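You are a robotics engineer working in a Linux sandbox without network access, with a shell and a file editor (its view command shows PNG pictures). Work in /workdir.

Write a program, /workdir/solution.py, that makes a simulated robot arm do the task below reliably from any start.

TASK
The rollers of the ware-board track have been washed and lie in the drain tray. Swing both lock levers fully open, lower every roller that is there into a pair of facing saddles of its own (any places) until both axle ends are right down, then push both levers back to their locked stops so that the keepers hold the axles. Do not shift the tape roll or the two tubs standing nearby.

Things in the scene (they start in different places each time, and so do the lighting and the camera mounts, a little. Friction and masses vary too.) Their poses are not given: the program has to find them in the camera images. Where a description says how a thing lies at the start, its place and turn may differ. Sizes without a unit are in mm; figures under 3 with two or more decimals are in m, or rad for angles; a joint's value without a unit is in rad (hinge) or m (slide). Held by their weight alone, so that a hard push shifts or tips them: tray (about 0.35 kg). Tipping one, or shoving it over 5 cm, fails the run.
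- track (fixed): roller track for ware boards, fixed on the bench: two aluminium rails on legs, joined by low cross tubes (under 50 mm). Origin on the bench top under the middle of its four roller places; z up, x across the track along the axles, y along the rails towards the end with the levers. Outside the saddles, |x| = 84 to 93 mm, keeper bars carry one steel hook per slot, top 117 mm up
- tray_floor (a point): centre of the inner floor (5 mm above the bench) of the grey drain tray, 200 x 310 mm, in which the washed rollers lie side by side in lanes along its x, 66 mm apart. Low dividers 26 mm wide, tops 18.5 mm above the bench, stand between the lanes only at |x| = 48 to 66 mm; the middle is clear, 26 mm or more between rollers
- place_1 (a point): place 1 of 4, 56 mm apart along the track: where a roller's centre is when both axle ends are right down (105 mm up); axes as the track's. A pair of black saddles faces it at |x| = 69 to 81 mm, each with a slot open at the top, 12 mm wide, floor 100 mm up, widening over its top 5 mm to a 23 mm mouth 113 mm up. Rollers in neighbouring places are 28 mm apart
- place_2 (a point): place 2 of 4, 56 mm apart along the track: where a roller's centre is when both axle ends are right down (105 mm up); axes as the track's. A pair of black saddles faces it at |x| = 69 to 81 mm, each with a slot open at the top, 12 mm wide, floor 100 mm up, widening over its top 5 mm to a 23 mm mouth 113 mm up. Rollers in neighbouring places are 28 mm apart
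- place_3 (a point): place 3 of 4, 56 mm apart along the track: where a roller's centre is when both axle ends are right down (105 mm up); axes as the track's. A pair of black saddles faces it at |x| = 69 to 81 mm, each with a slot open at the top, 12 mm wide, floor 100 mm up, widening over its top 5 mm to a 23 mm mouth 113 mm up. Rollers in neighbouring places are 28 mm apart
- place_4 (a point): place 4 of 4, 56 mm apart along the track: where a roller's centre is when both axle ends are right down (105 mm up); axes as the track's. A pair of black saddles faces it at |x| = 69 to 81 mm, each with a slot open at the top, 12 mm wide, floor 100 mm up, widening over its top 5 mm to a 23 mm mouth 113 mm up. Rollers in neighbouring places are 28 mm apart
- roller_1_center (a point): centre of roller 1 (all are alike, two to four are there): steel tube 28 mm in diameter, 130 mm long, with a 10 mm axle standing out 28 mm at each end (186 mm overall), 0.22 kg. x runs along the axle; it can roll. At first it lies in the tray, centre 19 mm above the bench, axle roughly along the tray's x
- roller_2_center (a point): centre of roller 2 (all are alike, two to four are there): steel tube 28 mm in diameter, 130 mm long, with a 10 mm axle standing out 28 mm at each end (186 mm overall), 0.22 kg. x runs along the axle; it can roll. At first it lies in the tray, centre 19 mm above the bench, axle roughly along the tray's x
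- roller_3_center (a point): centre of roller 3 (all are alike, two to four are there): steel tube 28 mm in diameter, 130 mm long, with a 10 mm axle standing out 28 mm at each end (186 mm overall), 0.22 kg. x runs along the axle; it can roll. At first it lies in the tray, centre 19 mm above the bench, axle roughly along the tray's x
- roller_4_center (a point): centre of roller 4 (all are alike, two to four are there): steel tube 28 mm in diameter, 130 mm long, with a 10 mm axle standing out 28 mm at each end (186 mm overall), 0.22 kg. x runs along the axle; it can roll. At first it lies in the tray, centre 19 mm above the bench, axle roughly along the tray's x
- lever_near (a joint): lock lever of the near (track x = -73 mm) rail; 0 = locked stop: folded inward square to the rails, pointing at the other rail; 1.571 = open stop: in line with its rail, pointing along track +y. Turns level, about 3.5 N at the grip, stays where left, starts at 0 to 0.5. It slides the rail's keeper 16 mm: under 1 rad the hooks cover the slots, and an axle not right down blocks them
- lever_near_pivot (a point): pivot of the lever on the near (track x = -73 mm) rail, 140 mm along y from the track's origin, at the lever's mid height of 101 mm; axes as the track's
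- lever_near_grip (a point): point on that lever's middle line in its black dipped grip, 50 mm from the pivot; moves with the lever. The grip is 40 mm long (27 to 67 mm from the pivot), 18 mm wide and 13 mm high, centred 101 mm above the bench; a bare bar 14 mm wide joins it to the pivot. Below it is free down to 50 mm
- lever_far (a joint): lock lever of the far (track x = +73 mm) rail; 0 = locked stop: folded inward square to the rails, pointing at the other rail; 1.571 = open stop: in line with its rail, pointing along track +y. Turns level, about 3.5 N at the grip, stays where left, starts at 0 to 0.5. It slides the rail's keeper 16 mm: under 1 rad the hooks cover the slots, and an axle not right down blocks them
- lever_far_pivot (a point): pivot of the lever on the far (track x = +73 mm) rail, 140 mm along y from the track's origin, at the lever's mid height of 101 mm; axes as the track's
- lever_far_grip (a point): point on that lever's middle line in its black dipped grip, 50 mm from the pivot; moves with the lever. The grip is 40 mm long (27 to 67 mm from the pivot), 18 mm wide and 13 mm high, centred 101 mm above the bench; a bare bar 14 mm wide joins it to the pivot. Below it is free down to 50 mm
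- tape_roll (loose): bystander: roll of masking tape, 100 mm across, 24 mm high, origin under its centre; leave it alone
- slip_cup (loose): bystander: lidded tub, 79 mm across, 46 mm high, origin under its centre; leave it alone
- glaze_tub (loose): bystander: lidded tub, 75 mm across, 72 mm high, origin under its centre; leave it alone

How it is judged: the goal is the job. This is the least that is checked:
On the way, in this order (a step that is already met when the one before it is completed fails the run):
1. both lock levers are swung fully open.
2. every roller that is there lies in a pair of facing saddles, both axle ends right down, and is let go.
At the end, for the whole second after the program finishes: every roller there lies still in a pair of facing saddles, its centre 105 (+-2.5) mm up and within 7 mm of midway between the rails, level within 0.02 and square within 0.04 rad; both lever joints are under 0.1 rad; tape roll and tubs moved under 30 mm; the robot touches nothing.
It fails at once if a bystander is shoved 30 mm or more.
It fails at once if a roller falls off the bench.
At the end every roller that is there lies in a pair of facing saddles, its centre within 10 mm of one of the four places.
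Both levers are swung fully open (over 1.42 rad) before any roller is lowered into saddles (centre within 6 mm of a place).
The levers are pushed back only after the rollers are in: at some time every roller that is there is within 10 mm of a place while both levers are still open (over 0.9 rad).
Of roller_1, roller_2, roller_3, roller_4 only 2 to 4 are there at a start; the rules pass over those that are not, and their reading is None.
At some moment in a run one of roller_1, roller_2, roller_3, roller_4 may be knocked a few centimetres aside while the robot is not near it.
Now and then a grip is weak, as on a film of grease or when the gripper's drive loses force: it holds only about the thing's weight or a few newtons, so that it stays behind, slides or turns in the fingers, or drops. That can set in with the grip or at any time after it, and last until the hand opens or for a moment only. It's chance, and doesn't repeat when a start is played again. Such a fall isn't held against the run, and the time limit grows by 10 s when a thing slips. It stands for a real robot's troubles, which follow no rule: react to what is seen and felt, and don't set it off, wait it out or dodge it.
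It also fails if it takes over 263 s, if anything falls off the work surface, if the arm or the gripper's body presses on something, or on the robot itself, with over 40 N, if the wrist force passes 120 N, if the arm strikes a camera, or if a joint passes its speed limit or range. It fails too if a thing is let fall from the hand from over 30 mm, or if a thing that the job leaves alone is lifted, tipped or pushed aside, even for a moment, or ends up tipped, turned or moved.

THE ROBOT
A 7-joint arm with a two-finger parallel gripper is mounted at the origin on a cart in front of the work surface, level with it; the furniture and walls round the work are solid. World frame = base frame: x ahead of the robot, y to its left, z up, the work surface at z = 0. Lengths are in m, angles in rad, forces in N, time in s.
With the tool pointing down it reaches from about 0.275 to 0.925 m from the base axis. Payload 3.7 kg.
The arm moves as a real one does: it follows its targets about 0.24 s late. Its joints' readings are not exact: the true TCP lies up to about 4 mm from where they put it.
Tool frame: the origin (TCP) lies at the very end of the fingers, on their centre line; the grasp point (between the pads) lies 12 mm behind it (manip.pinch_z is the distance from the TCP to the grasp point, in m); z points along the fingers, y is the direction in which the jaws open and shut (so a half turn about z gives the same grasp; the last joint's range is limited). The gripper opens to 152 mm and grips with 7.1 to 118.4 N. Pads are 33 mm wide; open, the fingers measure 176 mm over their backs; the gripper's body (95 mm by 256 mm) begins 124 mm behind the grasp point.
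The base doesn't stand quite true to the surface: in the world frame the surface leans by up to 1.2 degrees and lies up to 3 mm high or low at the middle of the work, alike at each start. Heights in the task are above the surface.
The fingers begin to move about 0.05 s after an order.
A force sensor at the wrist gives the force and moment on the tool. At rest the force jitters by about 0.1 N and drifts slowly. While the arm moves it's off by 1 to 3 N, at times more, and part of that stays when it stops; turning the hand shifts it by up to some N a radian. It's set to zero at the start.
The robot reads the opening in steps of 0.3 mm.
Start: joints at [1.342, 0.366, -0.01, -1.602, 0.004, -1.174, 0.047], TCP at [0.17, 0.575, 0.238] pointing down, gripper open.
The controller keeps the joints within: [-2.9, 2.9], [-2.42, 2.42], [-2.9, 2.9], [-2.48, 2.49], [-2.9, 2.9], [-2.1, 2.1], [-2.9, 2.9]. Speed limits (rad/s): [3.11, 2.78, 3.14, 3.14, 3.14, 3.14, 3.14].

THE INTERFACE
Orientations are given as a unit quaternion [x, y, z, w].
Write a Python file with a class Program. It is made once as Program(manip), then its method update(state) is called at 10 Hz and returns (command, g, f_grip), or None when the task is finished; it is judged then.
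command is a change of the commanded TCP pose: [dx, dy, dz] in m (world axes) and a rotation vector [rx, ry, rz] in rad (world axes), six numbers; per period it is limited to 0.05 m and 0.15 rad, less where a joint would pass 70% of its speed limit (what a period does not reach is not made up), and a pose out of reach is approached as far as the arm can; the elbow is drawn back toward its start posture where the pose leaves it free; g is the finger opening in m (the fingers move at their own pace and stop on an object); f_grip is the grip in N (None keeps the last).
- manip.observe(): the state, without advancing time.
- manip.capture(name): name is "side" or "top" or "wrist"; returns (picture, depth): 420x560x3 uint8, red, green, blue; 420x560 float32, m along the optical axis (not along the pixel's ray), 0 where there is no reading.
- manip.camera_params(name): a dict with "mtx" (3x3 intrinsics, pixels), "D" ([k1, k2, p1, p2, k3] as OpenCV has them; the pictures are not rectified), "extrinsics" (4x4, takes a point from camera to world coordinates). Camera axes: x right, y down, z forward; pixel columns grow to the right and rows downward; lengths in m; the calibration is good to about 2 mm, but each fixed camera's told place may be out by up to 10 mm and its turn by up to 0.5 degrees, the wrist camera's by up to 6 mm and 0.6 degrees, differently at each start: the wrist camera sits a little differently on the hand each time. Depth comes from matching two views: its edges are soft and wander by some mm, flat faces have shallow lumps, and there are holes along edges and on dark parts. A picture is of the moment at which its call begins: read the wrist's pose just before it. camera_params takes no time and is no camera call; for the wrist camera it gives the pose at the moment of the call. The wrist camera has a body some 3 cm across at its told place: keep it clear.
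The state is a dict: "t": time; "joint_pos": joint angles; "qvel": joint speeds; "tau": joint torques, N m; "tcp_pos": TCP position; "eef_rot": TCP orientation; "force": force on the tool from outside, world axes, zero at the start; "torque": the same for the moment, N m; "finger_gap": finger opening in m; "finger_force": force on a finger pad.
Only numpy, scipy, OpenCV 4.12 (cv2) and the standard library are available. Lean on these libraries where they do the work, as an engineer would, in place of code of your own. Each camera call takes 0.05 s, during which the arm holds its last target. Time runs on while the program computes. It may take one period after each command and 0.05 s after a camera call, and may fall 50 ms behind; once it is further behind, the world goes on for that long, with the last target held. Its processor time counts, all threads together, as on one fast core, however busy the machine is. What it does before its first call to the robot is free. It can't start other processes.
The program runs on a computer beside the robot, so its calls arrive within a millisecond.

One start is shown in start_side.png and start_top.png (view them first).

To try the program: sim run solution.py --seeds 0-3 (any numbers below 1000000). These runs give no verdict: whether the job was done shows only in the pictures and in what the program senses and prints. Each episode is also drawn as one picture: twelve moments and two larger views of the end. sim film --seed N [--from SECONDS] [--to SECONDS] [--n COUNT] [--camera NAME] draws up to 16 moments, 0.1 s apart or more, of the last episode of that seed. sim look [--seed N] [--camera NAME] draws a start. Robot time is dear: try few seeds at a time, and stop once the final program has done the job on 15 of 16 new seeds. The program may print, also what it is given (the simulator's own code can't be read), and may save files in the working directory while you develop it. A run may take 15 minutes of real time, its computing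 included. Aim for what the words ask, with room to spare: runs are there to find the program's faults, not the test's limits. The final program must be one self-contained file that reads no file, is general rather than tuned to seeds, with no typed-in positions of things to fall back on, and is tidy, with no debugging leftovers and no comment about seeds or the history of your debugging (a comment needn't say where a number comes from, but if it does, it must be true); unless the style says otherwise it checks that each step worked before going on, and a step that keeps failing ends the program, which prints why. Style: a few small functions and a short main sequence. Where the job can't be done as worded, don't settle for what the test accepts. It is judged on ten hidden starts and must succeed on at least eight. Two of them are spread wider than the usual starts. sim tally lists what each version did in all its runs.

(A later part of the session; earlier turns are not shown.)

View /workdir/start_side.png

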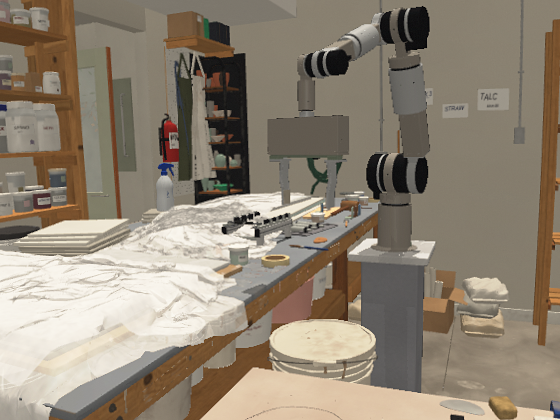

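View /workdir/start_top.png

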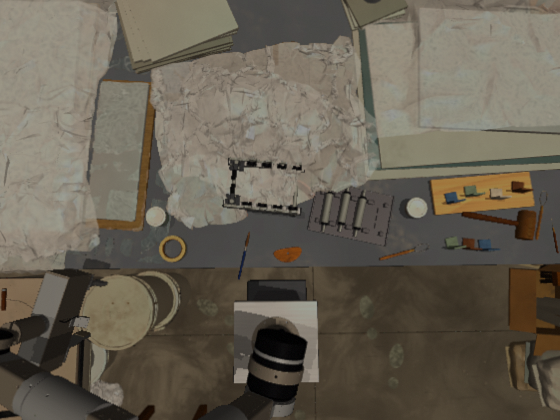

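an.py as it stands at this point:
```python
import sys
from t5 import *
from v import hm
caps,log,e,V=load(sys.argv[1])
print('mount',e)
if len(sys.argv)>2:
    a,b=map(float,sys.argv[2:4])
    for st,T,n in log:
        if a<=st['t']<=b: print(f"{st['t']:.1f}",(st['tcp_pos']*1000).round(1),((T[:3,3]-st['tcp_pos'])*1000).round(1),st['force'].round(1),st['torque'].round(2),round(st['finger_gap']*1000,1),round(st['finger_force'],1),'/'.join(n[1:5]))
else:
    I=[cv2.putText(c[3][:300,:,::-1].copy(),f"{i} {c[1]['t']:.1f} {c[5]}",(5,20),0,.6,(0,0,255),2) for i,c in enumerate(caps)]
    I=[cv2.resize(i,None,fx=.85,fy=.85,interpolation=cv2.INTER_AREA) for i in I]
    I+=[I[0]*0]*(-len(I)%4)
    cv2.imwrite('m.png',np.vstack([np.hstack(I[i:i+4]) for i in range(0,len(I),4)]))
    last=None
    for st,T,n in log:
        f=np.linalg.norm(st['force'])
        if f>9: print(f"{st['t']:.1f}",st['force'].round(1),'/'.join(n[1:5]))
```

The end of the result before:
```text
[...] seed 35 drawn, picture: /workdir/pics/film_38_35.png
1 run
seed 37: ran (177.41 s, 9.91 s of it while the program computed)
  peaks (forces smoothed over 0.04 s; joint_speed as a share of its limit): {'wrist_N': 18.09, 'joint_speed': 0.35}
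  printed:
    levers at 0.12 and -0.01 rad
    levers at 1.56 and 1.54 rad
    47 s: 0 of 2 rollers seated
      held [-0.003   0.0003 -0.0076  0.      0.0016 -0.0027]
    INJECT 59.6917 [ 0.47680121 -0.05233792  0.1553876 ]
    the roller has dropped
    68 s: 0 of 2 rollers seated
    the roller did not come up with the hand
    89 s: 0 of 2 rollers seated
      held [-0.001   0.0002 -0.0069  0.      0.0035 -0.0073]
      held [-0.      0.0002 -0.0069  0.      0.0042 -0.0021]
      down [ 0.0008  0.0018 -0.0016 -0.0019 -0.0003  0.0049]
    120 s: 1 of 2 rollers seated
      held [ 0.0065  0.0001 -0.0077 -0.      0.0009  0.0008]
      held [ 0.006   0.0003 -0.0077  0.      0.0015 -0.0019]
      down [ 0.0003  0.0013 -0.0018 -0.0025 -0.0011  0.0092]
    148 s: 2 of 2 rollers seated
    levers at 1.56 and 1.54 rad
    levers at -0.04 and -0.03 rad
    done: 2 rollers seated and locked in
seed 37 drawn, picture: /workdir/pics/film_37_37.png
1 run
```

```bash
cd /workdir; python3 an.py 26 | head -3; cp m.png m26.png; python3 an.py 35 | tail -25; cp m.png m35.png; python3 an.py 37 >/dev/null; cp m.png m37.png
```

View /workdir/m26.png

View /workdir/m35.png

View /workdir/m37.png

```text
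mount [-0.0052 -0.0011 -0.0001]
23.2 [ 8.6 -6.4 -4.1] set_levers/push_lever/follow/step
23.3 [ 9.9 -7.1 -5. ] set_levers/push_lever/follow/step
31.8 [-6.5 -5.9  5.4] set_levers/push_lever/move/follow
31.9 [-6.5 -5.8  5.2] set_levers/push_lever/move/follow
32.0 [-6.4 -5.9  5.3] set_levers/push_lever/move/follow
32.1 [-6.4 -5.8  5.3] set_levers/push_lever/move/follow
80.5 [-1.3 -2.4 17. ] load_rollers/transfer/seat/move
80.6 [-3.4 -2.6 21.6] load_rollers/transfer/seat/move
80.7 [-2.1 -2.6 18.7] load_rollers/transfer/seat/move
80.8 [-0.9 -2.5 15.8] load_rollers/transfer/seat/move
80.9 [ 0.1 -2.2 13.6] load_rollers/transfer/fingers/step
95.3 [  1.2 -35.   17.7] load_rollers/transfer/pick/straddle
95.4 [  4.1 -12.7   2.9] load_rollers/transfer/pick/straddle
95.5 [  1.8 -10.7   1.4] load_rollers/transfer/pick/straddle
95.6 [ 3.5 -9.1 -0.9] load_rollers/transfer/pick/straddle
95.7 [ 3.2 -9.2 -1.1] load_rollers/transfer/pick/rise
95.8 [ 2.3 -8.7 -1.1] load_rollers/transfer/pick/rise
97.8 [ -9.6 -11.8  60.8] load_rollers/transfer/pick/straddle
97.9 [-16.1 -34.9 110.3] load_rollers/transfer/pick/straddle
98.0 [ -7.8 -35.   65. ] load_rollers/transfer/pick/straddle
98.1 [ -6.9 -35.6  63.3] load_rollers/transfer/pick/straddle
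98.2 [ -5.2 -32.   50.5] load_rollers/transfer/pick/rise
98.3 [ -4.1 -28.4  44.7] load_rollers/transfer/pick/rise
98.4 [ -2.9 -24.9  39.4] load_rollers/transfer/pick/rise
98.5 [ -1.2 -18.5  30.6] load_rollers/transfer/pick/rise
98.6 [ 1.  -5.  10.9] load_rollers/transfer/pick/rise
100.2 [-9.1 -8.6 97.2] load_rollers/transfer/pick/straddle
```

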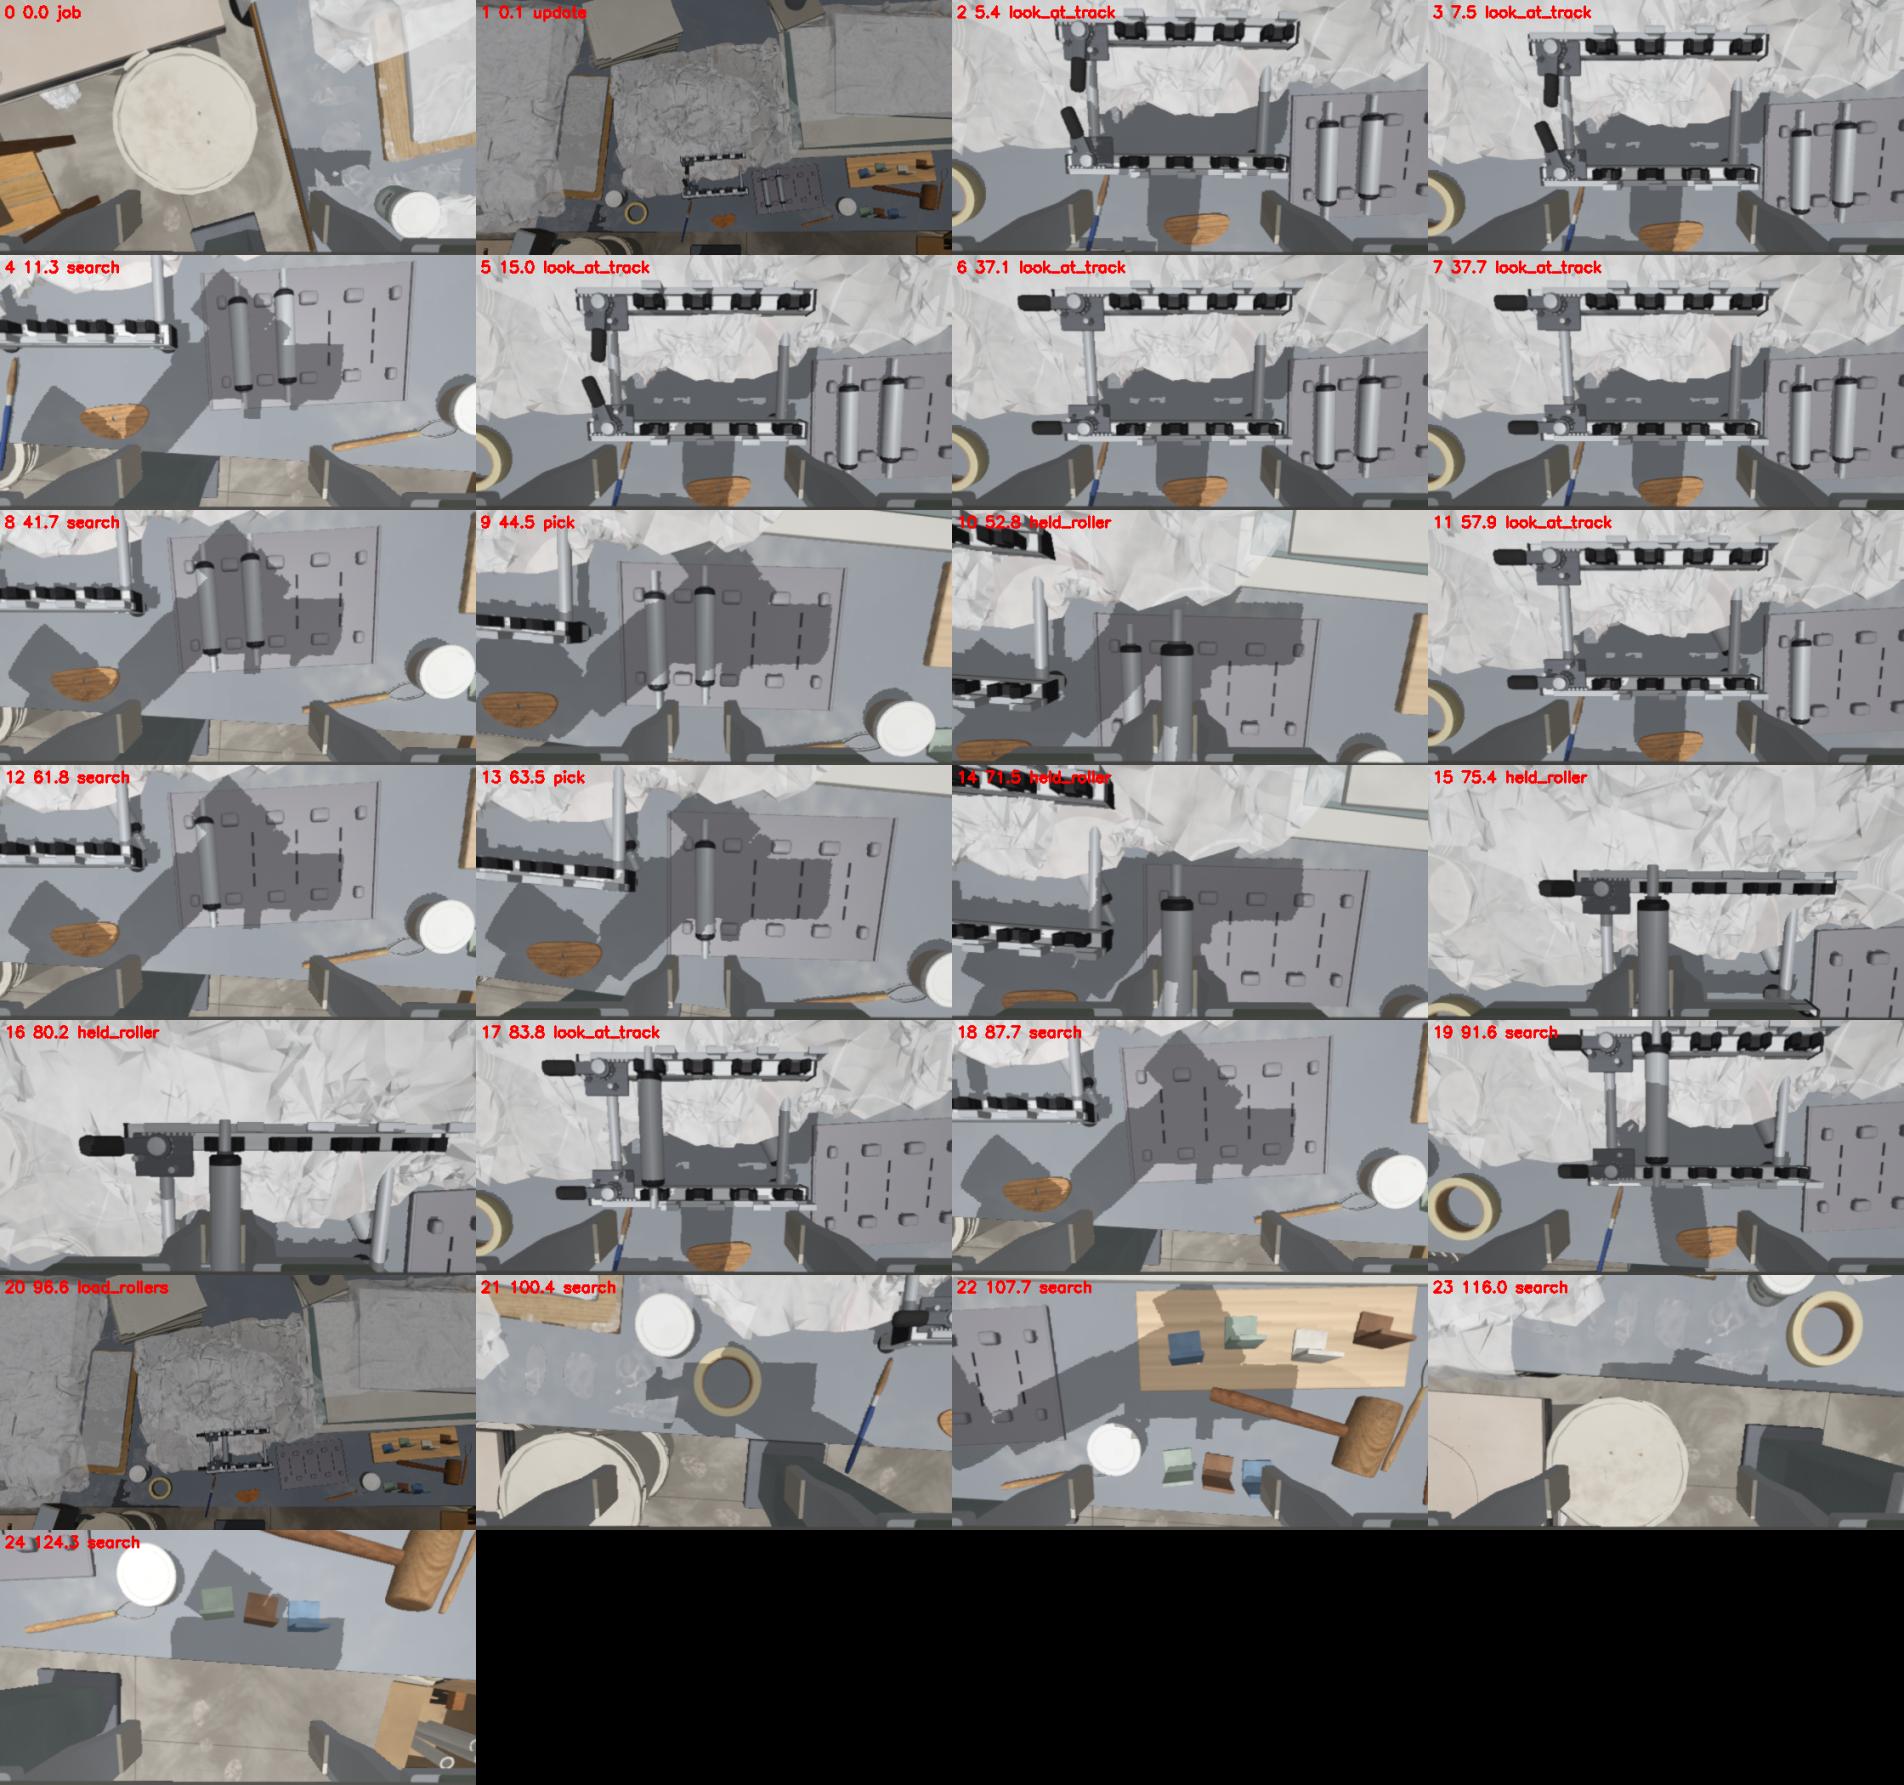

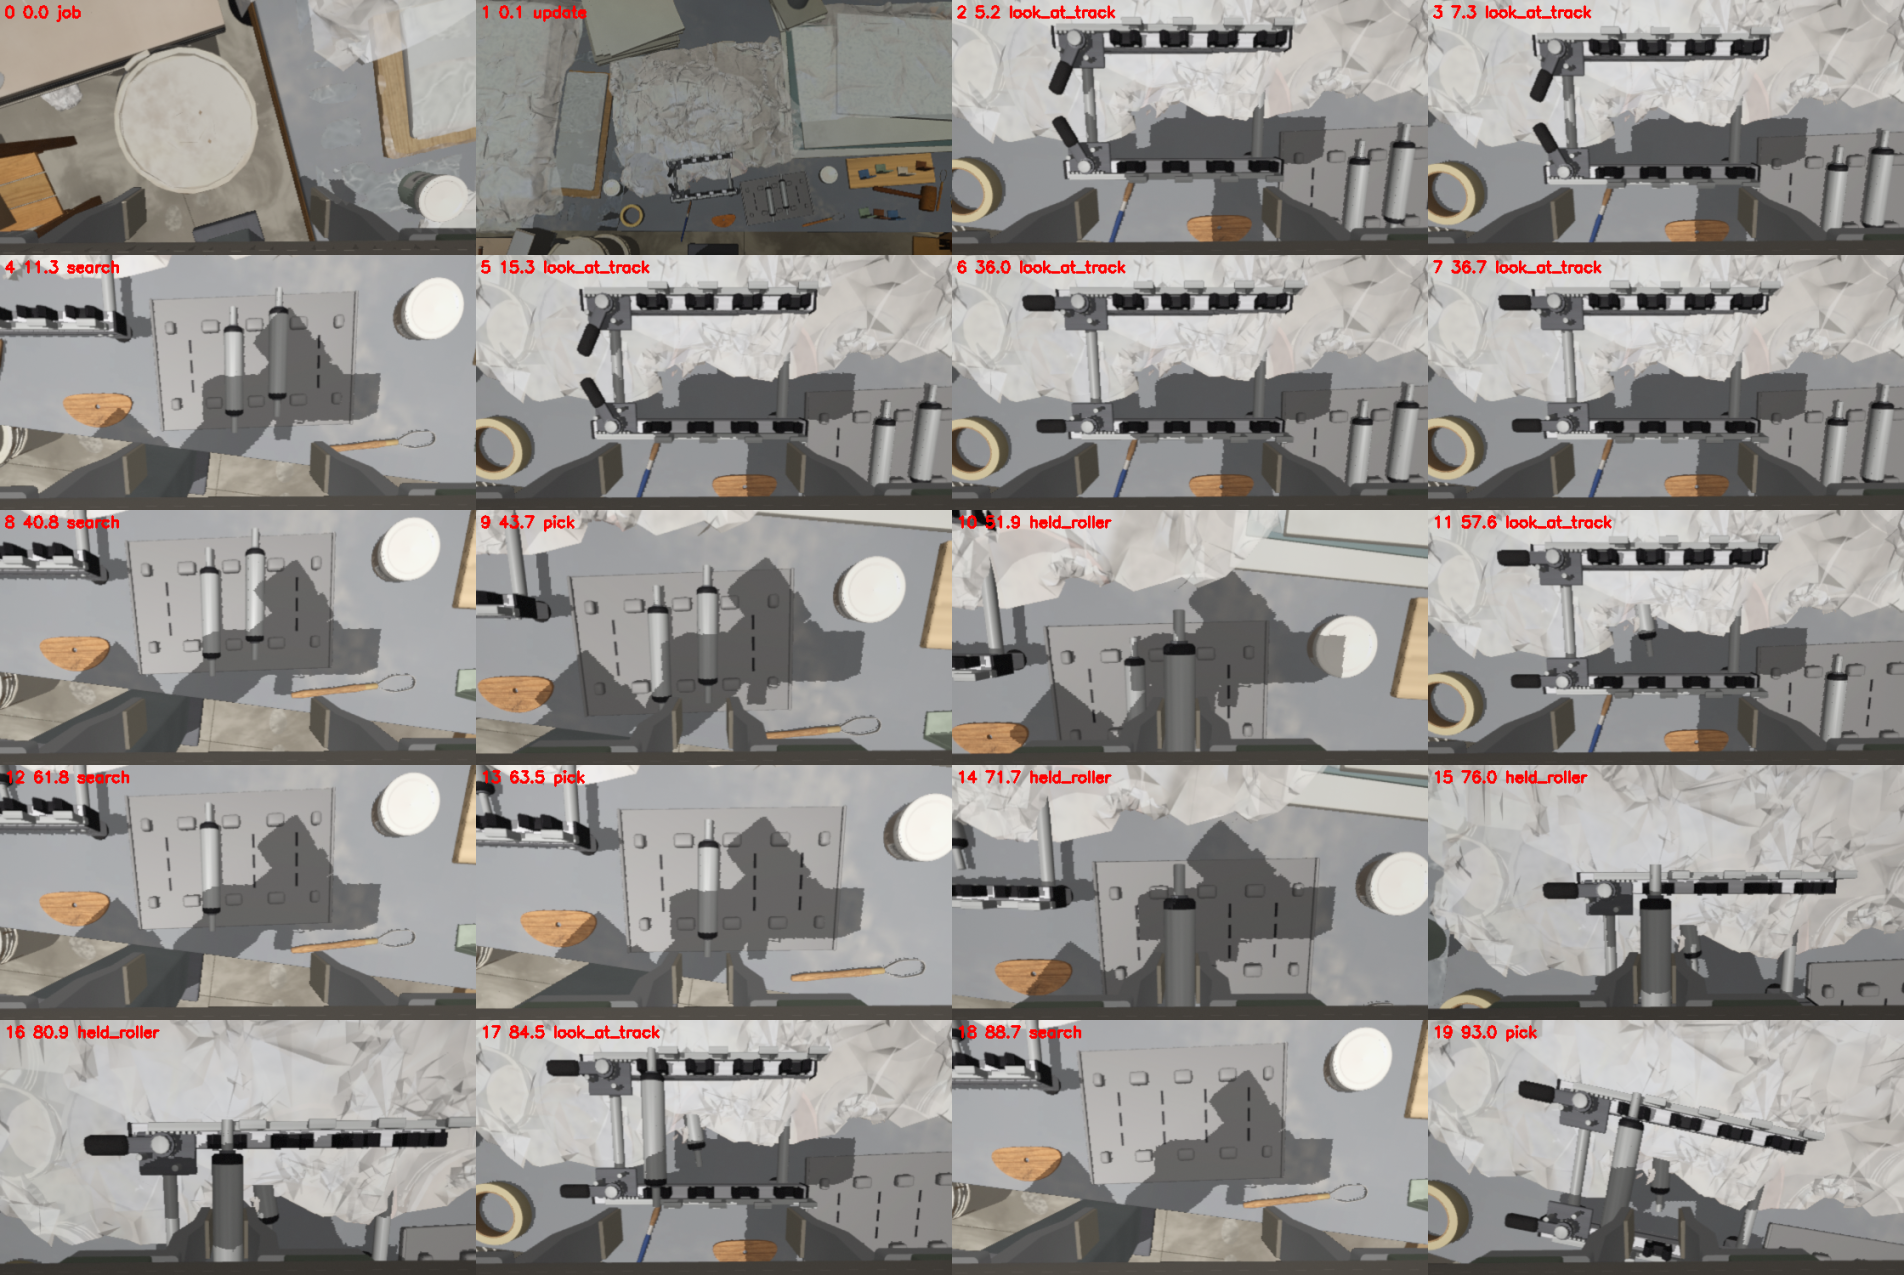

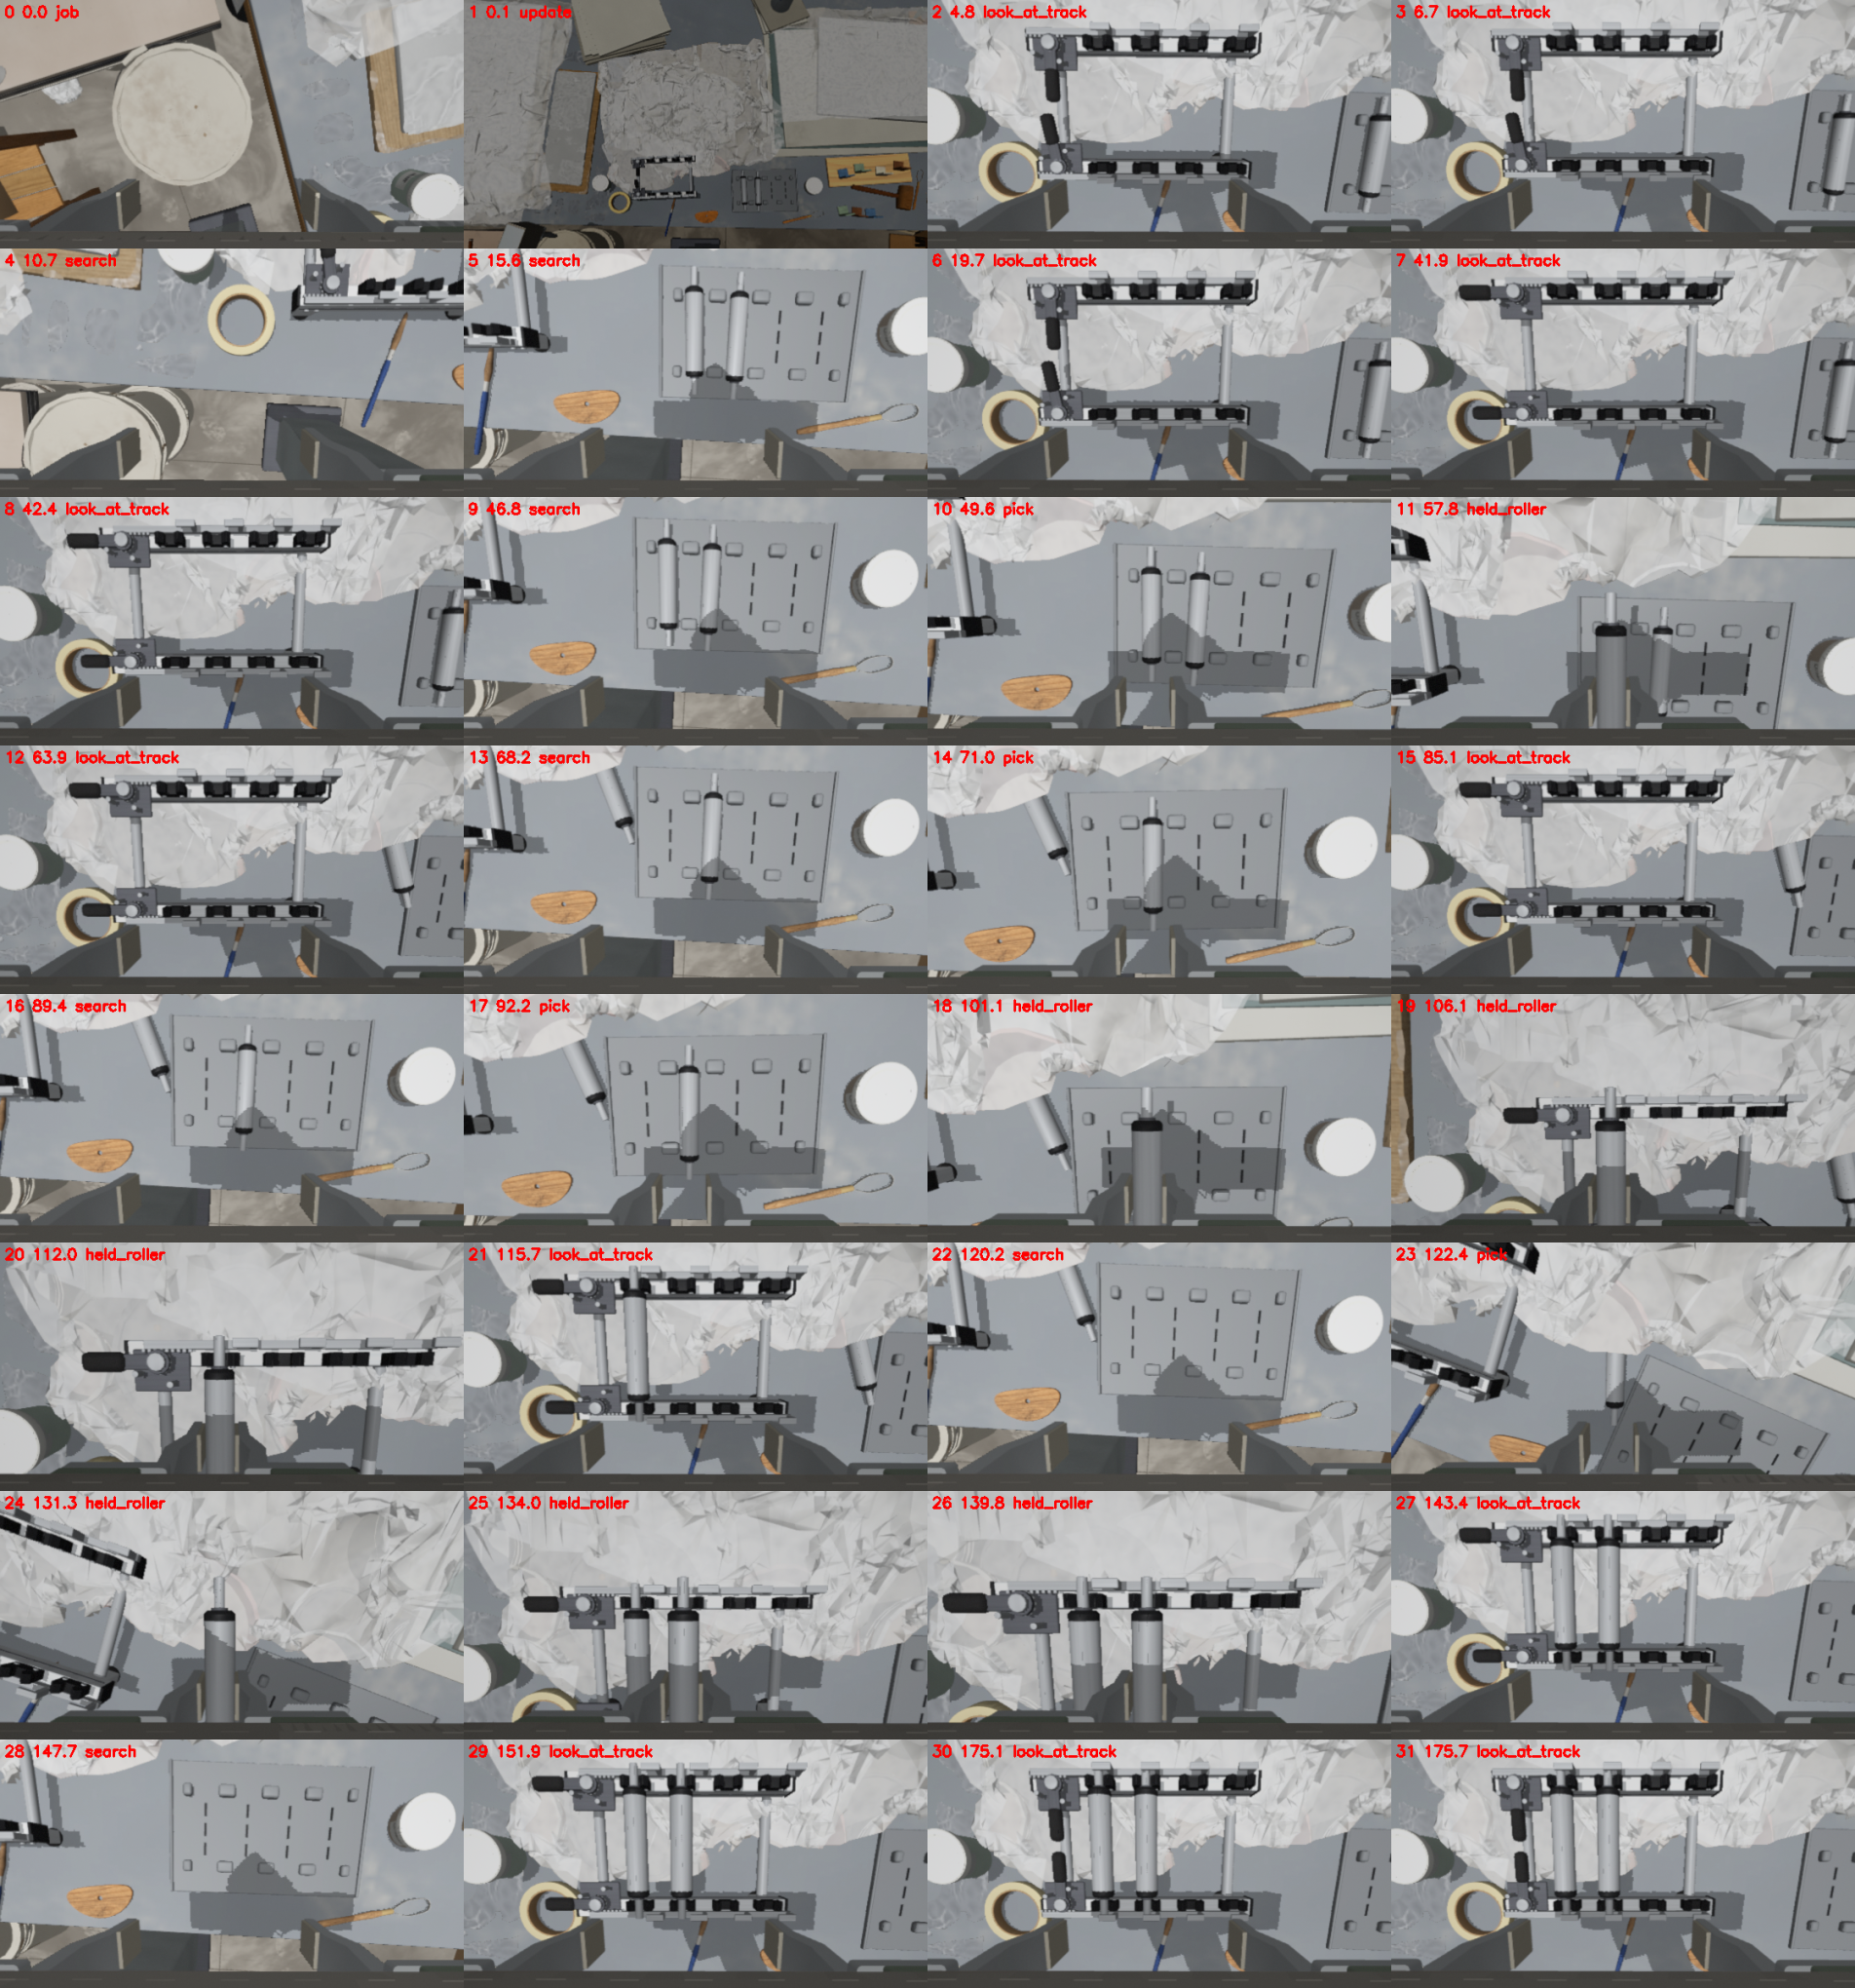

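```bash
cd /workdir; python3 an.py 37 75.5 83 | cut -c1-150 | awk 'NR%2==0'; sed -n '/^# -* arm/,$p' solution.py
```

```text
75.6 [ 454.2 -287.3   38.1] [-0.7 -2.8 -0.8] [ 0.3  0.3 -0.1] [-0.02  0.01  0.01] 41.1 0.0 load_rollers/transfer/pick/straddle
75.8 [ 454.2 -287.2   38.1] [-0.7 -2.8 -2.6] [ 0.4  0.3 -0.1] [-0.02  0.01  0.01] 41.1 0.0 load_rollers/transfer/pick/straddle
76.0 [ 454.5 -287.4   37.7] [-1.  -2.7 -5.6] [0.4 0.3 0.1] [-0.02 -0.    0.01] 41.1 0.0 load_rollers/transfer/pick/straddle
76.2 [ 454.2 -287.3   34.9] [-0.7 -2.8 -7.2] [0.2 0.5 0. ] [-0.03  0.01  0.01] 41.1 0.0 load_rollers/transfer/pick/straddle
76.4 [ 454.2 -287.4   31.2] [-0.6 -2.6 -8.6] [ 0.3  0.1 -0.2] [-0.02  0.    0.01] 41.1 0.0 load_rollers/transfer/pick/straddle
76.6 [ 454.1 -287.6   26.6] [-0.5 -2.5 -9.2] [ 0.9  0.5 -0. ] [-0.02  0.01  0.01] 41.1 0.0 load_rollers/transfer/pick/straddle
76.8 [ 454.  -287.8   21.5] [-0.5 -2.3 -8.7] [ 0.4  0.2 -0.6] [-0.02  0.01  0.01] 41.1 0.0 load_rollers/transfer/pick/straddle
77.0 [ 453.9 -288.    16.7] [-0.4 -2.1 -7.2] [0.1 0.5 0.2] [-0.02  0.01  0.  ] 41.1 0.0 load_rollers/transfer/pick/straddle
77.2 [ 453.8 -288.2   12.7] [-0.3 -1.9 -4.9] [0.3 0.2 0.1] [-0.02  0.01  0.01] 41.1 0.0 load_rollers/transfer/pick/straddle
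77.4 [ 453.8 -288.3   10. ] [-0.2 -1.8 -2.4] [ 0.2  0.4 -0. ] [-0.02  0.    0.  ] 41.1 0.0 load_rollers/transfer/pick/straddle
77.6 [ 453.7 -288.4    8.8] [-0.2 -1.7 -1.2] [-0.   0.4 -0.1] [-0.02  0.01  0.  ] 41.1 0.0 load_rollers/transfer/pick/straddle
77.8 [ 454.  -287.9    8.4] [-0.5 -2.2 -0.9] [ 0.4  0.3 -0.1] [-0.03  0.01  0.01] 36.0 0.0 load_rollers/transfer/pick/fingers
78.0 [ 454.  -287.9    8.4] [-0.5 -2.2  0.2] [0.4 0.4 1.2] [0.   0.01 0.  ] 27.3 60.0 load_rollers/transfer/pick/move
78.2 [ 454.1 -287.8    8.4] [-0.5 -2.2  8.6] [0.6 0.4 0.6] [ 0.01 -0.04  0.03] 27.6 14.1 load_rollers/transfer/pick/move
78.4 [ 453.  -287.1    8.4] [ 0.6 -2.9 24.4] [ 1.4 -0.8 -1.8] [-0.15 -0.18  0.01] 27.6 14.0 load_rollers/transfer/pick/move
78.6 [ 449.4 -284.    18.5] [ 4.2 -6.  35.6] [-0.7 -0.3  6.9] [-0.23  0.11  0.06] 25.5 14.3 load_rollers/transfer/pick/move
78.8 [ 452.8 -284.4   38.1] [-0.1 -0.6 -8.9] [-0.6  0.9  0.9] [ 0.05  0.04 -0.  ] 0.9 0.0 load_rollers/transfer/pick/move
79.0 [ 454.8 -286.2   40.6] [ -2.1   1.2 -11.4] [0.1 0.8 0.4] [0.02 0.01 0.01] 0.6 0.0 load_rollers/transfer/pick/move
79.2 [ 456.  -285.9   34.7] [-3.3  0.9 -5.6] [0.4 0.2 0. ] [-0.02  0.01  0.02] 5.4 0.0 load_rollers/transfer/pick/put_back
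79.4 [ 453.7 -283.8   31.1] [-1.  -1.2 -1.9] [ 0.2  0.3 -0.3] [-0.02  0.01  0.  ] 38.7 0.0 load_rollers/transfer/pick/put_back
79.6 [ 453.2 -283.4   30.4] [-0.5 -1.7 -1.2] [ 0.4  0.4 -0.3] [-0.02  0.01  0.01] 41.1 0.0 load_rollers/transfer/pick/put_back
79.8 [ 452.9 -283.2   30.1] [-0.3 -1.8  5.9] [ 0.4  0.4 -0.2] [-0.03  0.01  0.01] 41.1 0.0 load_rollers/inspect_track/look_at_track/travel
80.0 [ 452.9 -283.2   30.1] [-0.2 -1.8 25.1] [ 1.2 -0.3 -0.4] [-0.1  -0.09  0.01] 41.1 0.0 load_rollers/inspect_track/look_at_track/travel
80.2 [ 447.5 -278.4   37.8] [ 5.1 -6.6 44.5] [-0.9  1.5 -1.5] [0.04 0.1  0.  ] 41.1 0.0 load_rollers/inspect_track/look_at_track/travel
80.4 [ 453.2 -279.1   64. ] [-0.5 -5.9 47. ] [ 0.6  1.3 -0.1] [ 0.01 -0.04  0.01] 41.1 0.0 load_rollers/inspect_track/look_at_track/travel
80.6 [ 453.8 -281.6   92.7] [-1.1 -3.5 42.1] [-0.  -0.1 -0.4] [-0.06  0.    0.01] 41.1 0.0 load_rollers/inspect_track/look_at_track/travel
80.8 [ 453.8 -282.   119.3] [-1.2 -3.  29. ] [ 0.2 -0.1  0.2] [-0.04  0.01  0.  ] 41.1 0.0 load_rollers/inspect_track/look_at_track/travel
81.0 [ 453.7 -282.5  139. ] [-1.  -2.5 11. ] [0.2 0.1 1.1] [-0.03  0.01  0.  ] 41.1 0.0 load_rollers/inspect_track/look_at_track/travel
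81.2 [ 453.3 -282.7  147.9] [-0.6 -2.3  2.1] [0.2 0.3 0.2] [-0.03  0.01  0.  ] 41.1 0.0 load_rollers/inspect_track/look_at_track/travel
81.4 [ 452.8 -282.7  149.9] [-0.8  5.4  1.2] [0.3 0.3 0. ] [-0.03 -0.    0.01] 45.9 0.0 load_rollers/inspect_track/look_at_track/travel
81.6 [ 453.7 -281.9  151.9] [-3.7 27.2  2.1] [ 0.4 -0.4 -0.3] [-0.07  0.03  0.01] 87.6 0.0 load_rollers/inspect_track/look_at_track/travel
81.8 [ 453.2 -269.2  155.1] [-6.4 50.3  3.6] [ 0.7 -0.7 -0. ] [-0.1  -0.01  0.02] 132.9 0.0 load_rollers/inspect_track/look_at_track/travel
82.0 [ 448.1 -239.2  157.4] [-5.5 66.6  7.5] [-0.5  0.4 -0.6] [-0.07  0.06 -0.  ] 151.8 0.0 load_rollers/inspect_track/look_at_track/travel
82.2 [ 445.7 -199.7  162.5] [-7.8 80.6  9.5] [ 0.8 -0.4  0.2] [-0.09 -0.01  0.01] 152.1 0.0 load_rollers/inspect_track/look_at_track/travel
82.4 [ 442.5 -151.8  169.1] [-9.6 89.2 10.4] [ 0.6 -0.8 -0.4] [-0.07  0.02  0.  ] 152.1 0.0 load_rollers/inspect_track/look_at_track/travel
82.6 [440.6 -98.3 176.4] [-12.6  91.3  10.5] [0.  0.2 0.7] [-0.06 -0.    0.01] 152.1 0.0 load_rollers/inspect_track/look_at_track/travel
82.8 [435.9 -42.4 183.9] [-12.5  85.7   9.7] [ 0.2 -0.3 -0.4] [-0.03  0.02  0.01] 152.1 0.0 load_rollers/inspect_track/look_at_track/travel
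83.0 [431.   11.2 190.9] [-11.3  73.6   8.1] [ 0.7  0.3 -0.3] [-0.    0.03  0.01] 152.1 0.0 load_rollers/inspect_track/look_at_track/travel
# ---------------------------------------------------------------- arm

class Arm:
    """Smooth, force-guarded moves, the gripper and the wrist camera."""

    def __init__(self, manip):
        self.manip = manip
        self.state = manip.observe()
        self.home = self.target = self.hand
        self.gap, self.grip = WIDE_GAP, GRIP_FORCE
        self.mount_error = np.zeros(3)

    @property
    def hand(self):
        return pose(self.state["tcp_pos"], Rotation.from_quat(self.state["eef_rot"]).as_rotvec())

    def empty(self):
        return abs(self.state["finger_gap"] - 2 * TUBE_RADIUS) > 0.004

    def look(self):
        self.state = self.manip.observe()
        return View(self.manip, "wrist", -self.hand[:3, :3] @ self.mount_error)

    def step(self, target):
        change, self.target = difference(self.target, target), target
        yield change, self.gap, self.grip

    def wait_until(self, done, seconds):
        for _ in range(round(seconds / PERIOD)):
            if done():
                return
            yield from self.step(self.target)

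    def fingers(self, gap):
        """Set the opening and wait until the fingers have stopped."""
        self.gap = gap
        gaps = []
        while len(gaps) < 3 or (abs(gaps[-1] - gaps[-2]) > 0.0002 and len(gaps) < 25):
            yield from self.step(self.target)
            gaps.append(self.state["finger_gap"])

    def follow(self, path, limit, abort=lambda: False):
        """Run a path; stops and returns False if the force grows by `limit` or `abort` comes true."""
        rest = np.array(self.state["force"])
        for target in path + path[-1:] * 3:
            yield from self.step(target)
            force = np.array(self.state["force"])
            if (np.linalg.norm(force - rest) > limit and force @ force > rest @ rest) or abort():
                for target in [self.hand] * 4:
                    yield from self.step(target)
                return False
        return True

    def move(self, goal, speed=0.2, limit=25.0, abort=lambda: False):
        """Follow a straight line, easing in and out."""
        change = difference(self.target, goal)
        distance, turn = np.linalg.norm(change[:3]), np.linalg.norm(change[3:])
        steps = int(max(distance / speed, turn / 0.7, 3.5 * np.sqrt(distance)) / PERIOD) + 1
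        shares = (1 - np.cos(np.linspace(0, np.pi, steps + 1)[1:])) / 2
        return (yield from self.follow([moved(self.target, share * change) for share in shares], limit, abort))

    def settle(self, tolerance=0.0012):
        """Wait for the hand to catch up with its target."""
        yield from self.wait_until(lambda: np.linalg.norm((self.target - self.hand)[:3, 3]) < tolerance
                                   and np.linalg.norm(self.state["qvel"]) < 0.02, 1.2)

    def rise(self, height):
        climb = height - self.target[2, 3]
        if climb > 0.005 and not (yield from self.move(raised(self.target, climb), limit=40.0)):
            raise Failure("the hand is caught and cannot rise")

    def travel(self, goal, gap):
        """Take the empty hand up, then across to a pose clear of everything."""
        yield from self.rise(TRAVEL_Z)
        self.gap = gap
        if not (yield from self.move(within_reach(goal))):
            raise Failure("the hand ran into something on its way")
        yield from self.settle(0.004)
        yield from self.wait_until(lambda: abs(self.state["finger_gap"] - gap) < 0.002, 1.5)


def look_at_track(arm, track):
    yield from arm.travel(hand_at(track, -0.088, 0.02, 0.2), WIDE_GAP)
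    return arm.look()


# ---------------------------------------------------------------- levers

def pusher_pose(track, side, angle, direction, clearance=0.0):
    """Where the shut fingers stand behind the grip of a lever that is at `angle`."""
    outward = np.array([-side * np.cos(angle), np.sin(angle)])
    ahead = direction * np.array([side * np.sin(angle), np.cos(angle)])
    standoff = LEVER_HALF_WIDTH + abs(ahead) @ (PAD_HALF_WIDTH, FINGER_THICKNESS) + clearance
    return hand_at(track, *((side * PIVOT_X, PIVOT_Y) + PUSH_RADIUS * outward - standoff * ahead), PUSH_Z)


def push_lever(arm, track, side, angle, stop):
    """Push a lever round from `angle` until resistance is felt, slowly near its stop."""
    direction = 1 if stop == OPEN else -1
    start = pusher_pose(track, side, angle, direction, clearance=0.006)
    yield from arm.travel(raised(start, TRAVEL_Z - PUSH_Z), 0.0)
    if not (yield from arm.move(start, 0.05, limit=8.0)):
        return
    to_go = np.r_[np.arange(abs(stop - angle) + 0.1, 0.15, -0.06), np.arange(0.15, -0.25, -0.018)]
    angles = stop - direction * to_go
    path = [pusher_pose(track, side, a, direction) for a in angles]
    yield from arm.follow(path, limit=11.0)
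    reached = angles[np.argmin([np.linalg.norm((target - arm.hand)[:3, 3]) for target in path])]
    yield from arm.move(pusher_pose(track, side, reached, direction, clearance=0.01))
    yield from arm.settle(0.004)


def set_levers(arm, track, stop):
    """Bring both levers to a stop; returns whether the camera sees them there."""
    for pushes_left in (3, 2, 1, 0):
        view = yield from look_at_track(arm, track)
        angles = {side: lever_angle(view, track, side) for side in (NEAR, FAR)}
        print(f"levers at {angles[NEAR]:.2f} and {angles[FAR]:.2f} rad")
        short = [side for side, angle in angles.items() if (angle < 1.48 if stop == OPEN else angle > 0.04)]
        if not short or not pushes_left:
            return not short
        for side in short:
            yield from push_lever(arm, track, side, angles[side], stop)


# ---------------------------------------------------------------- rollers

def place_pose(track, slot):
    return track @ pose((0, PLACES_Y[slot], SEAT_Z))


def inspect_track(arm, track):
    """The filled places, and the rollers seen from there that are not seated, highest first."""
    view = yield from look_at_track(arm, track)
    rollers = find_rollers(view, [place_pose(track, slot) for slot in range(len(PLACES_Y))])
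    loose = [roller for roller in rollers if slot_of(track, roller) is None]
    return {slot_of(track, roller) for roller in rollers} - {None}, sorted(loose, key=lambda r: -r[2, 3])


def search(arm, track, spots):
    """Look at one spot after another; returns the first rollers seen lying low, least crowded first."""
    for spot in spots:
        x, y, _ = local(track, spot)
        yield from arm.travel(hand_at(track, x - 0.115, y, 0.2), WIDE_GAP)
        view = arm.look()
        rollers = [roller for roller in find_rollers(view) if roller[2, 3] < LYING_LOW]
        if rollers:
            return sorted(rollers, key=lambda roller: plan_grasps(view, roller)[0][0])
    return []


def search_bench(arm, track):
    """Clear the top camera's view and follow up what it shows."""
    yield from arm.travel(arm.home, WIDE_GAP)
    return (yield from search(arm, track, spot_rollers(View(arm.manip, "top"), track)))


def held_roller(arm):
    """The pose in the tool frame of the roller between the fingers; None if it is not seen there."""
    view = arm.look()
    for roller in find_rollers(view, [arm.hand @ pose((0, 0, -GRASP_DEPTH)) @ FINGERS_DOWN]):
        held = np.linalg.inv(arm.hand) @ roller
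        if not arm.empty() and (abs(held[:3, 3]) < (0.047, 0.005, 0.04)).all() and abs(held[0, 0]) > 0.92:
            return pose_along(held[:3, 3], held[:3, 0] * np.sign(held[0, 0]), (0, 0, -1))
    return None


def pick(arm, track, roller):
    """Look closely at a roller, grip it and lift it; returns the hand pose of the grip, or None."""
    axis = roller[:3, 0] * np.sign(roller[:3, 0] @ track[:3, 0])
    x, y, z = local(track, roller[:3, 3])
    below = track @ pose_along((x, y, 0), axis @ track[:3, :3] * (1, 1, 0))
    lift = max(TRAVEL_Z - z, 0.045) + GRASP_DEPTH
    yield from arm.travel(hand_at(below, -0.07, 0, z + lift), ROLLER_GAP)
    view = arm.look()
    found = [seen for seen in find_rollers(view) if inside(roller, seen[:3, 3])]
    if not found and not view.beyond(transform(roller, [(0, 0, TUBE_RADIUS)]))[0] < 0:
        print("the roller is no longer where it was seen")
        return None
    roller = found[0] if found else roller        # covered up: feel for it where it was last seen
    roller = pose_along(roller[:3, 3], roller[:3, 0] * np.sign(roller[:3, 0] @ axis))
    for _, grasp in plan_grasps(view, roller):
        if (yield from straddle(arm, grasp)):
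            yield from arm.fingers(0.0)
            if not arm.empty() and (yield from arm.move(raised(grasp, lift), 0.08, abort=arm.empty)):
                return grasp
            print("the roller did not come up with the hand")
            yield from put_back(arm, grasp)
            return None
        print("the fingers were stopped above the roller")
        yield from arm.rise(max(grasp[2, 3] + 0.035, arm.target[2, 3] + 0.01))
    return None


def straddle(arm, grasp):
    """Lower the open fingers to a grasp pose; returns whether they got deep enough to grip."""
    if not (yield from arm.move(raised(grasp, arm.target[2, 3] - grasp[2, 3]), limit=8.0)):
        return False
    if (yield from arm.move(raised(grasp, 0.03), 0.12, limit=8.0)):
        yield from arm.settle()
        yield from arm.move(grasp, 0.017, limit=7.0)
    return arm.hand[2, 3] < grasp[2, 3] + GRASP_DEPTH - 0.004


def put_back(arm, grasp):
    """Set the roller down below the hand, where it was picked up, and let go."""
    if not arm.empty():
        arm.grip = LIGHT_GRIP                     # lets a tilted roller swing level as it lands
        yield from arm.move(grasp, 0.04, limit=20.0, abort=arm.empty)
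    yield from arm.fingers(ROLLER_GAP)
    arm.grip = GRIP_FORCE


def seat(arm, track, slot):
    """Carry the held roller to a place and lower it; returns whether both axle ends are down."""
    place, held = place_pose(track, slot), held_roller(arm)
    if held is None:
        return False
    print("  held", difference(FINGERS_DOWN, held).round(4))
    above = raised(place @ np.linalg.inv(held), TRAVEL_Z - SEAT_Z + GRASP_DEPTH)
    if not (yield from arm.move(above, 0.15, abort=arm.empty)):
        return False
    for nudge in (0, 0.0025, -0.0025):
        yield from arm.settle(0.004)
        held = held_roller(arm)
        if held is None:
            return False
        print("  held", difference(FINGERS_DOWN, held).round(4))
        goal = place @ pose((nudge, 0, 0)) @ np.linalg.inv(held)
        if (yield from arm.move(raised(goal, 0.027), 0.04, limit=8.0, abort=arm.empty)):
            yield from arm.settle()
            yield from arm.move(raised(goal, -0.004), 0.011, limit=6.0, abort=arm.empty)
        seen = held_roller(arm)
        print("  down", seen is not None and difference(place, arm.hand @ seen).round(4))
        if arm.empty():
            return False
        if slot_of(track, arm.hand @ (held if seen is None else seen)) == slot:
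            return True
        print("the roller is not right down; lifting it again")
        yield from arm.move(above, 0.05, abort=arm.empty)
    return False


def transfer(arm, track, roller, slot):
    """One try at taking a roller to a place; the hand is empty afterwards."""
    grasp = yield from pick(arm, track, roller)
    if grasp is None:
        return
    if (yield from seat(arm, track, slot)):
        yield from arm.fingers(ROLLER_GAP)
        return
    print("the roller has dropped" if arm.empty() else "setting the roller down to grip it afresh")
    if not arm.empty():
        yield from arm.rise(TRAVEL_Z + AXLE_END)  # it may be hanging from the fingers
        yield from arm.move(raised(grasp, arm.target[2, 3] - grasp[2, 3]), 0.15, abort=arm.empty)
    yield from put_back(arm, grasp)


def load_rollers(arm, track, in_tray):
    """Seat rollers until as many are in as have been seen; returns the filled places."""
    tray, total = np.mean([roller[:3, 3] for roller in in_tray], axis=0), len(in_tray)
    for _ in range(12):
        let_go_at = arm.hand[:3, 3]
        filled, loose = yield from inspect_track(arm, track)
        if not loose or loose[0][2, 3] < LYING_LOW:
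            loose = (yield from search(arm, track, [tray])) or loose
        total = min(max(total, len(filled) + len(loose)), len(PLACES_Y))
        print(f"{arm.state['t']:.0f} s: {len(filled)} of {total} rollers seated")
        if len(filled) == total:
            return filled
        loose = (loose or in_tray or (yield from search(arm, track, [let_go_at]))
                 or (yield from search_bench(arm, track)))
        if not loose:
            raise Failure("a roller is missing and cannot be found")
        in_tray = [roller for roller in in_tray if not inside(roller, loose[0][:3, 3])]
        yield from transfer(arm, track, loose[0], max(set(range(len(PLACES_Y))) - filled))
    raise Failure("the rollers keep failing to go in")


# ---------------------------------------------------------------- the job

def job(arm):
    arm.mount_error = mount_error(arm.look(), arm.hand, arm.state["finger_gap"])
    top = View(arm.manip, "top")
    track = spot_track(top)
    for _ in range(2):
        track = fit_track((yield from look_at_track(arm, track)), track)
    in_tray = yield from search(arm, track, spot_rollers(top, track))
    if not in_tray:
        raise Failure("no roller found")
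    for _ in range(2):
        if not (yield from set_levers(arm, track, OPEN)):
            raise Failure("a lever does not open fully")
        filled = yield from load_rollers(arm, track, in_tray)
        locked = yield from set_levers(arm, track, LOCKED)
        if locked and (yield from inspect_track(arm, track))[0] == filled:
            print(f"done: {len(filled)} rollers seated and locked in")
            return
    raise Failure("the levers do not lock over seated rollers")


class Program:
    def __init__(self, manip):
        self.arm = Arm(manip)
        self.steps = job(self.arm)

    def update(self, state):
        self.arm.state = state
        try:
            return next(self.steps, None)
        except Failure as failure:
            print("stopped:", failure)
            return None
```

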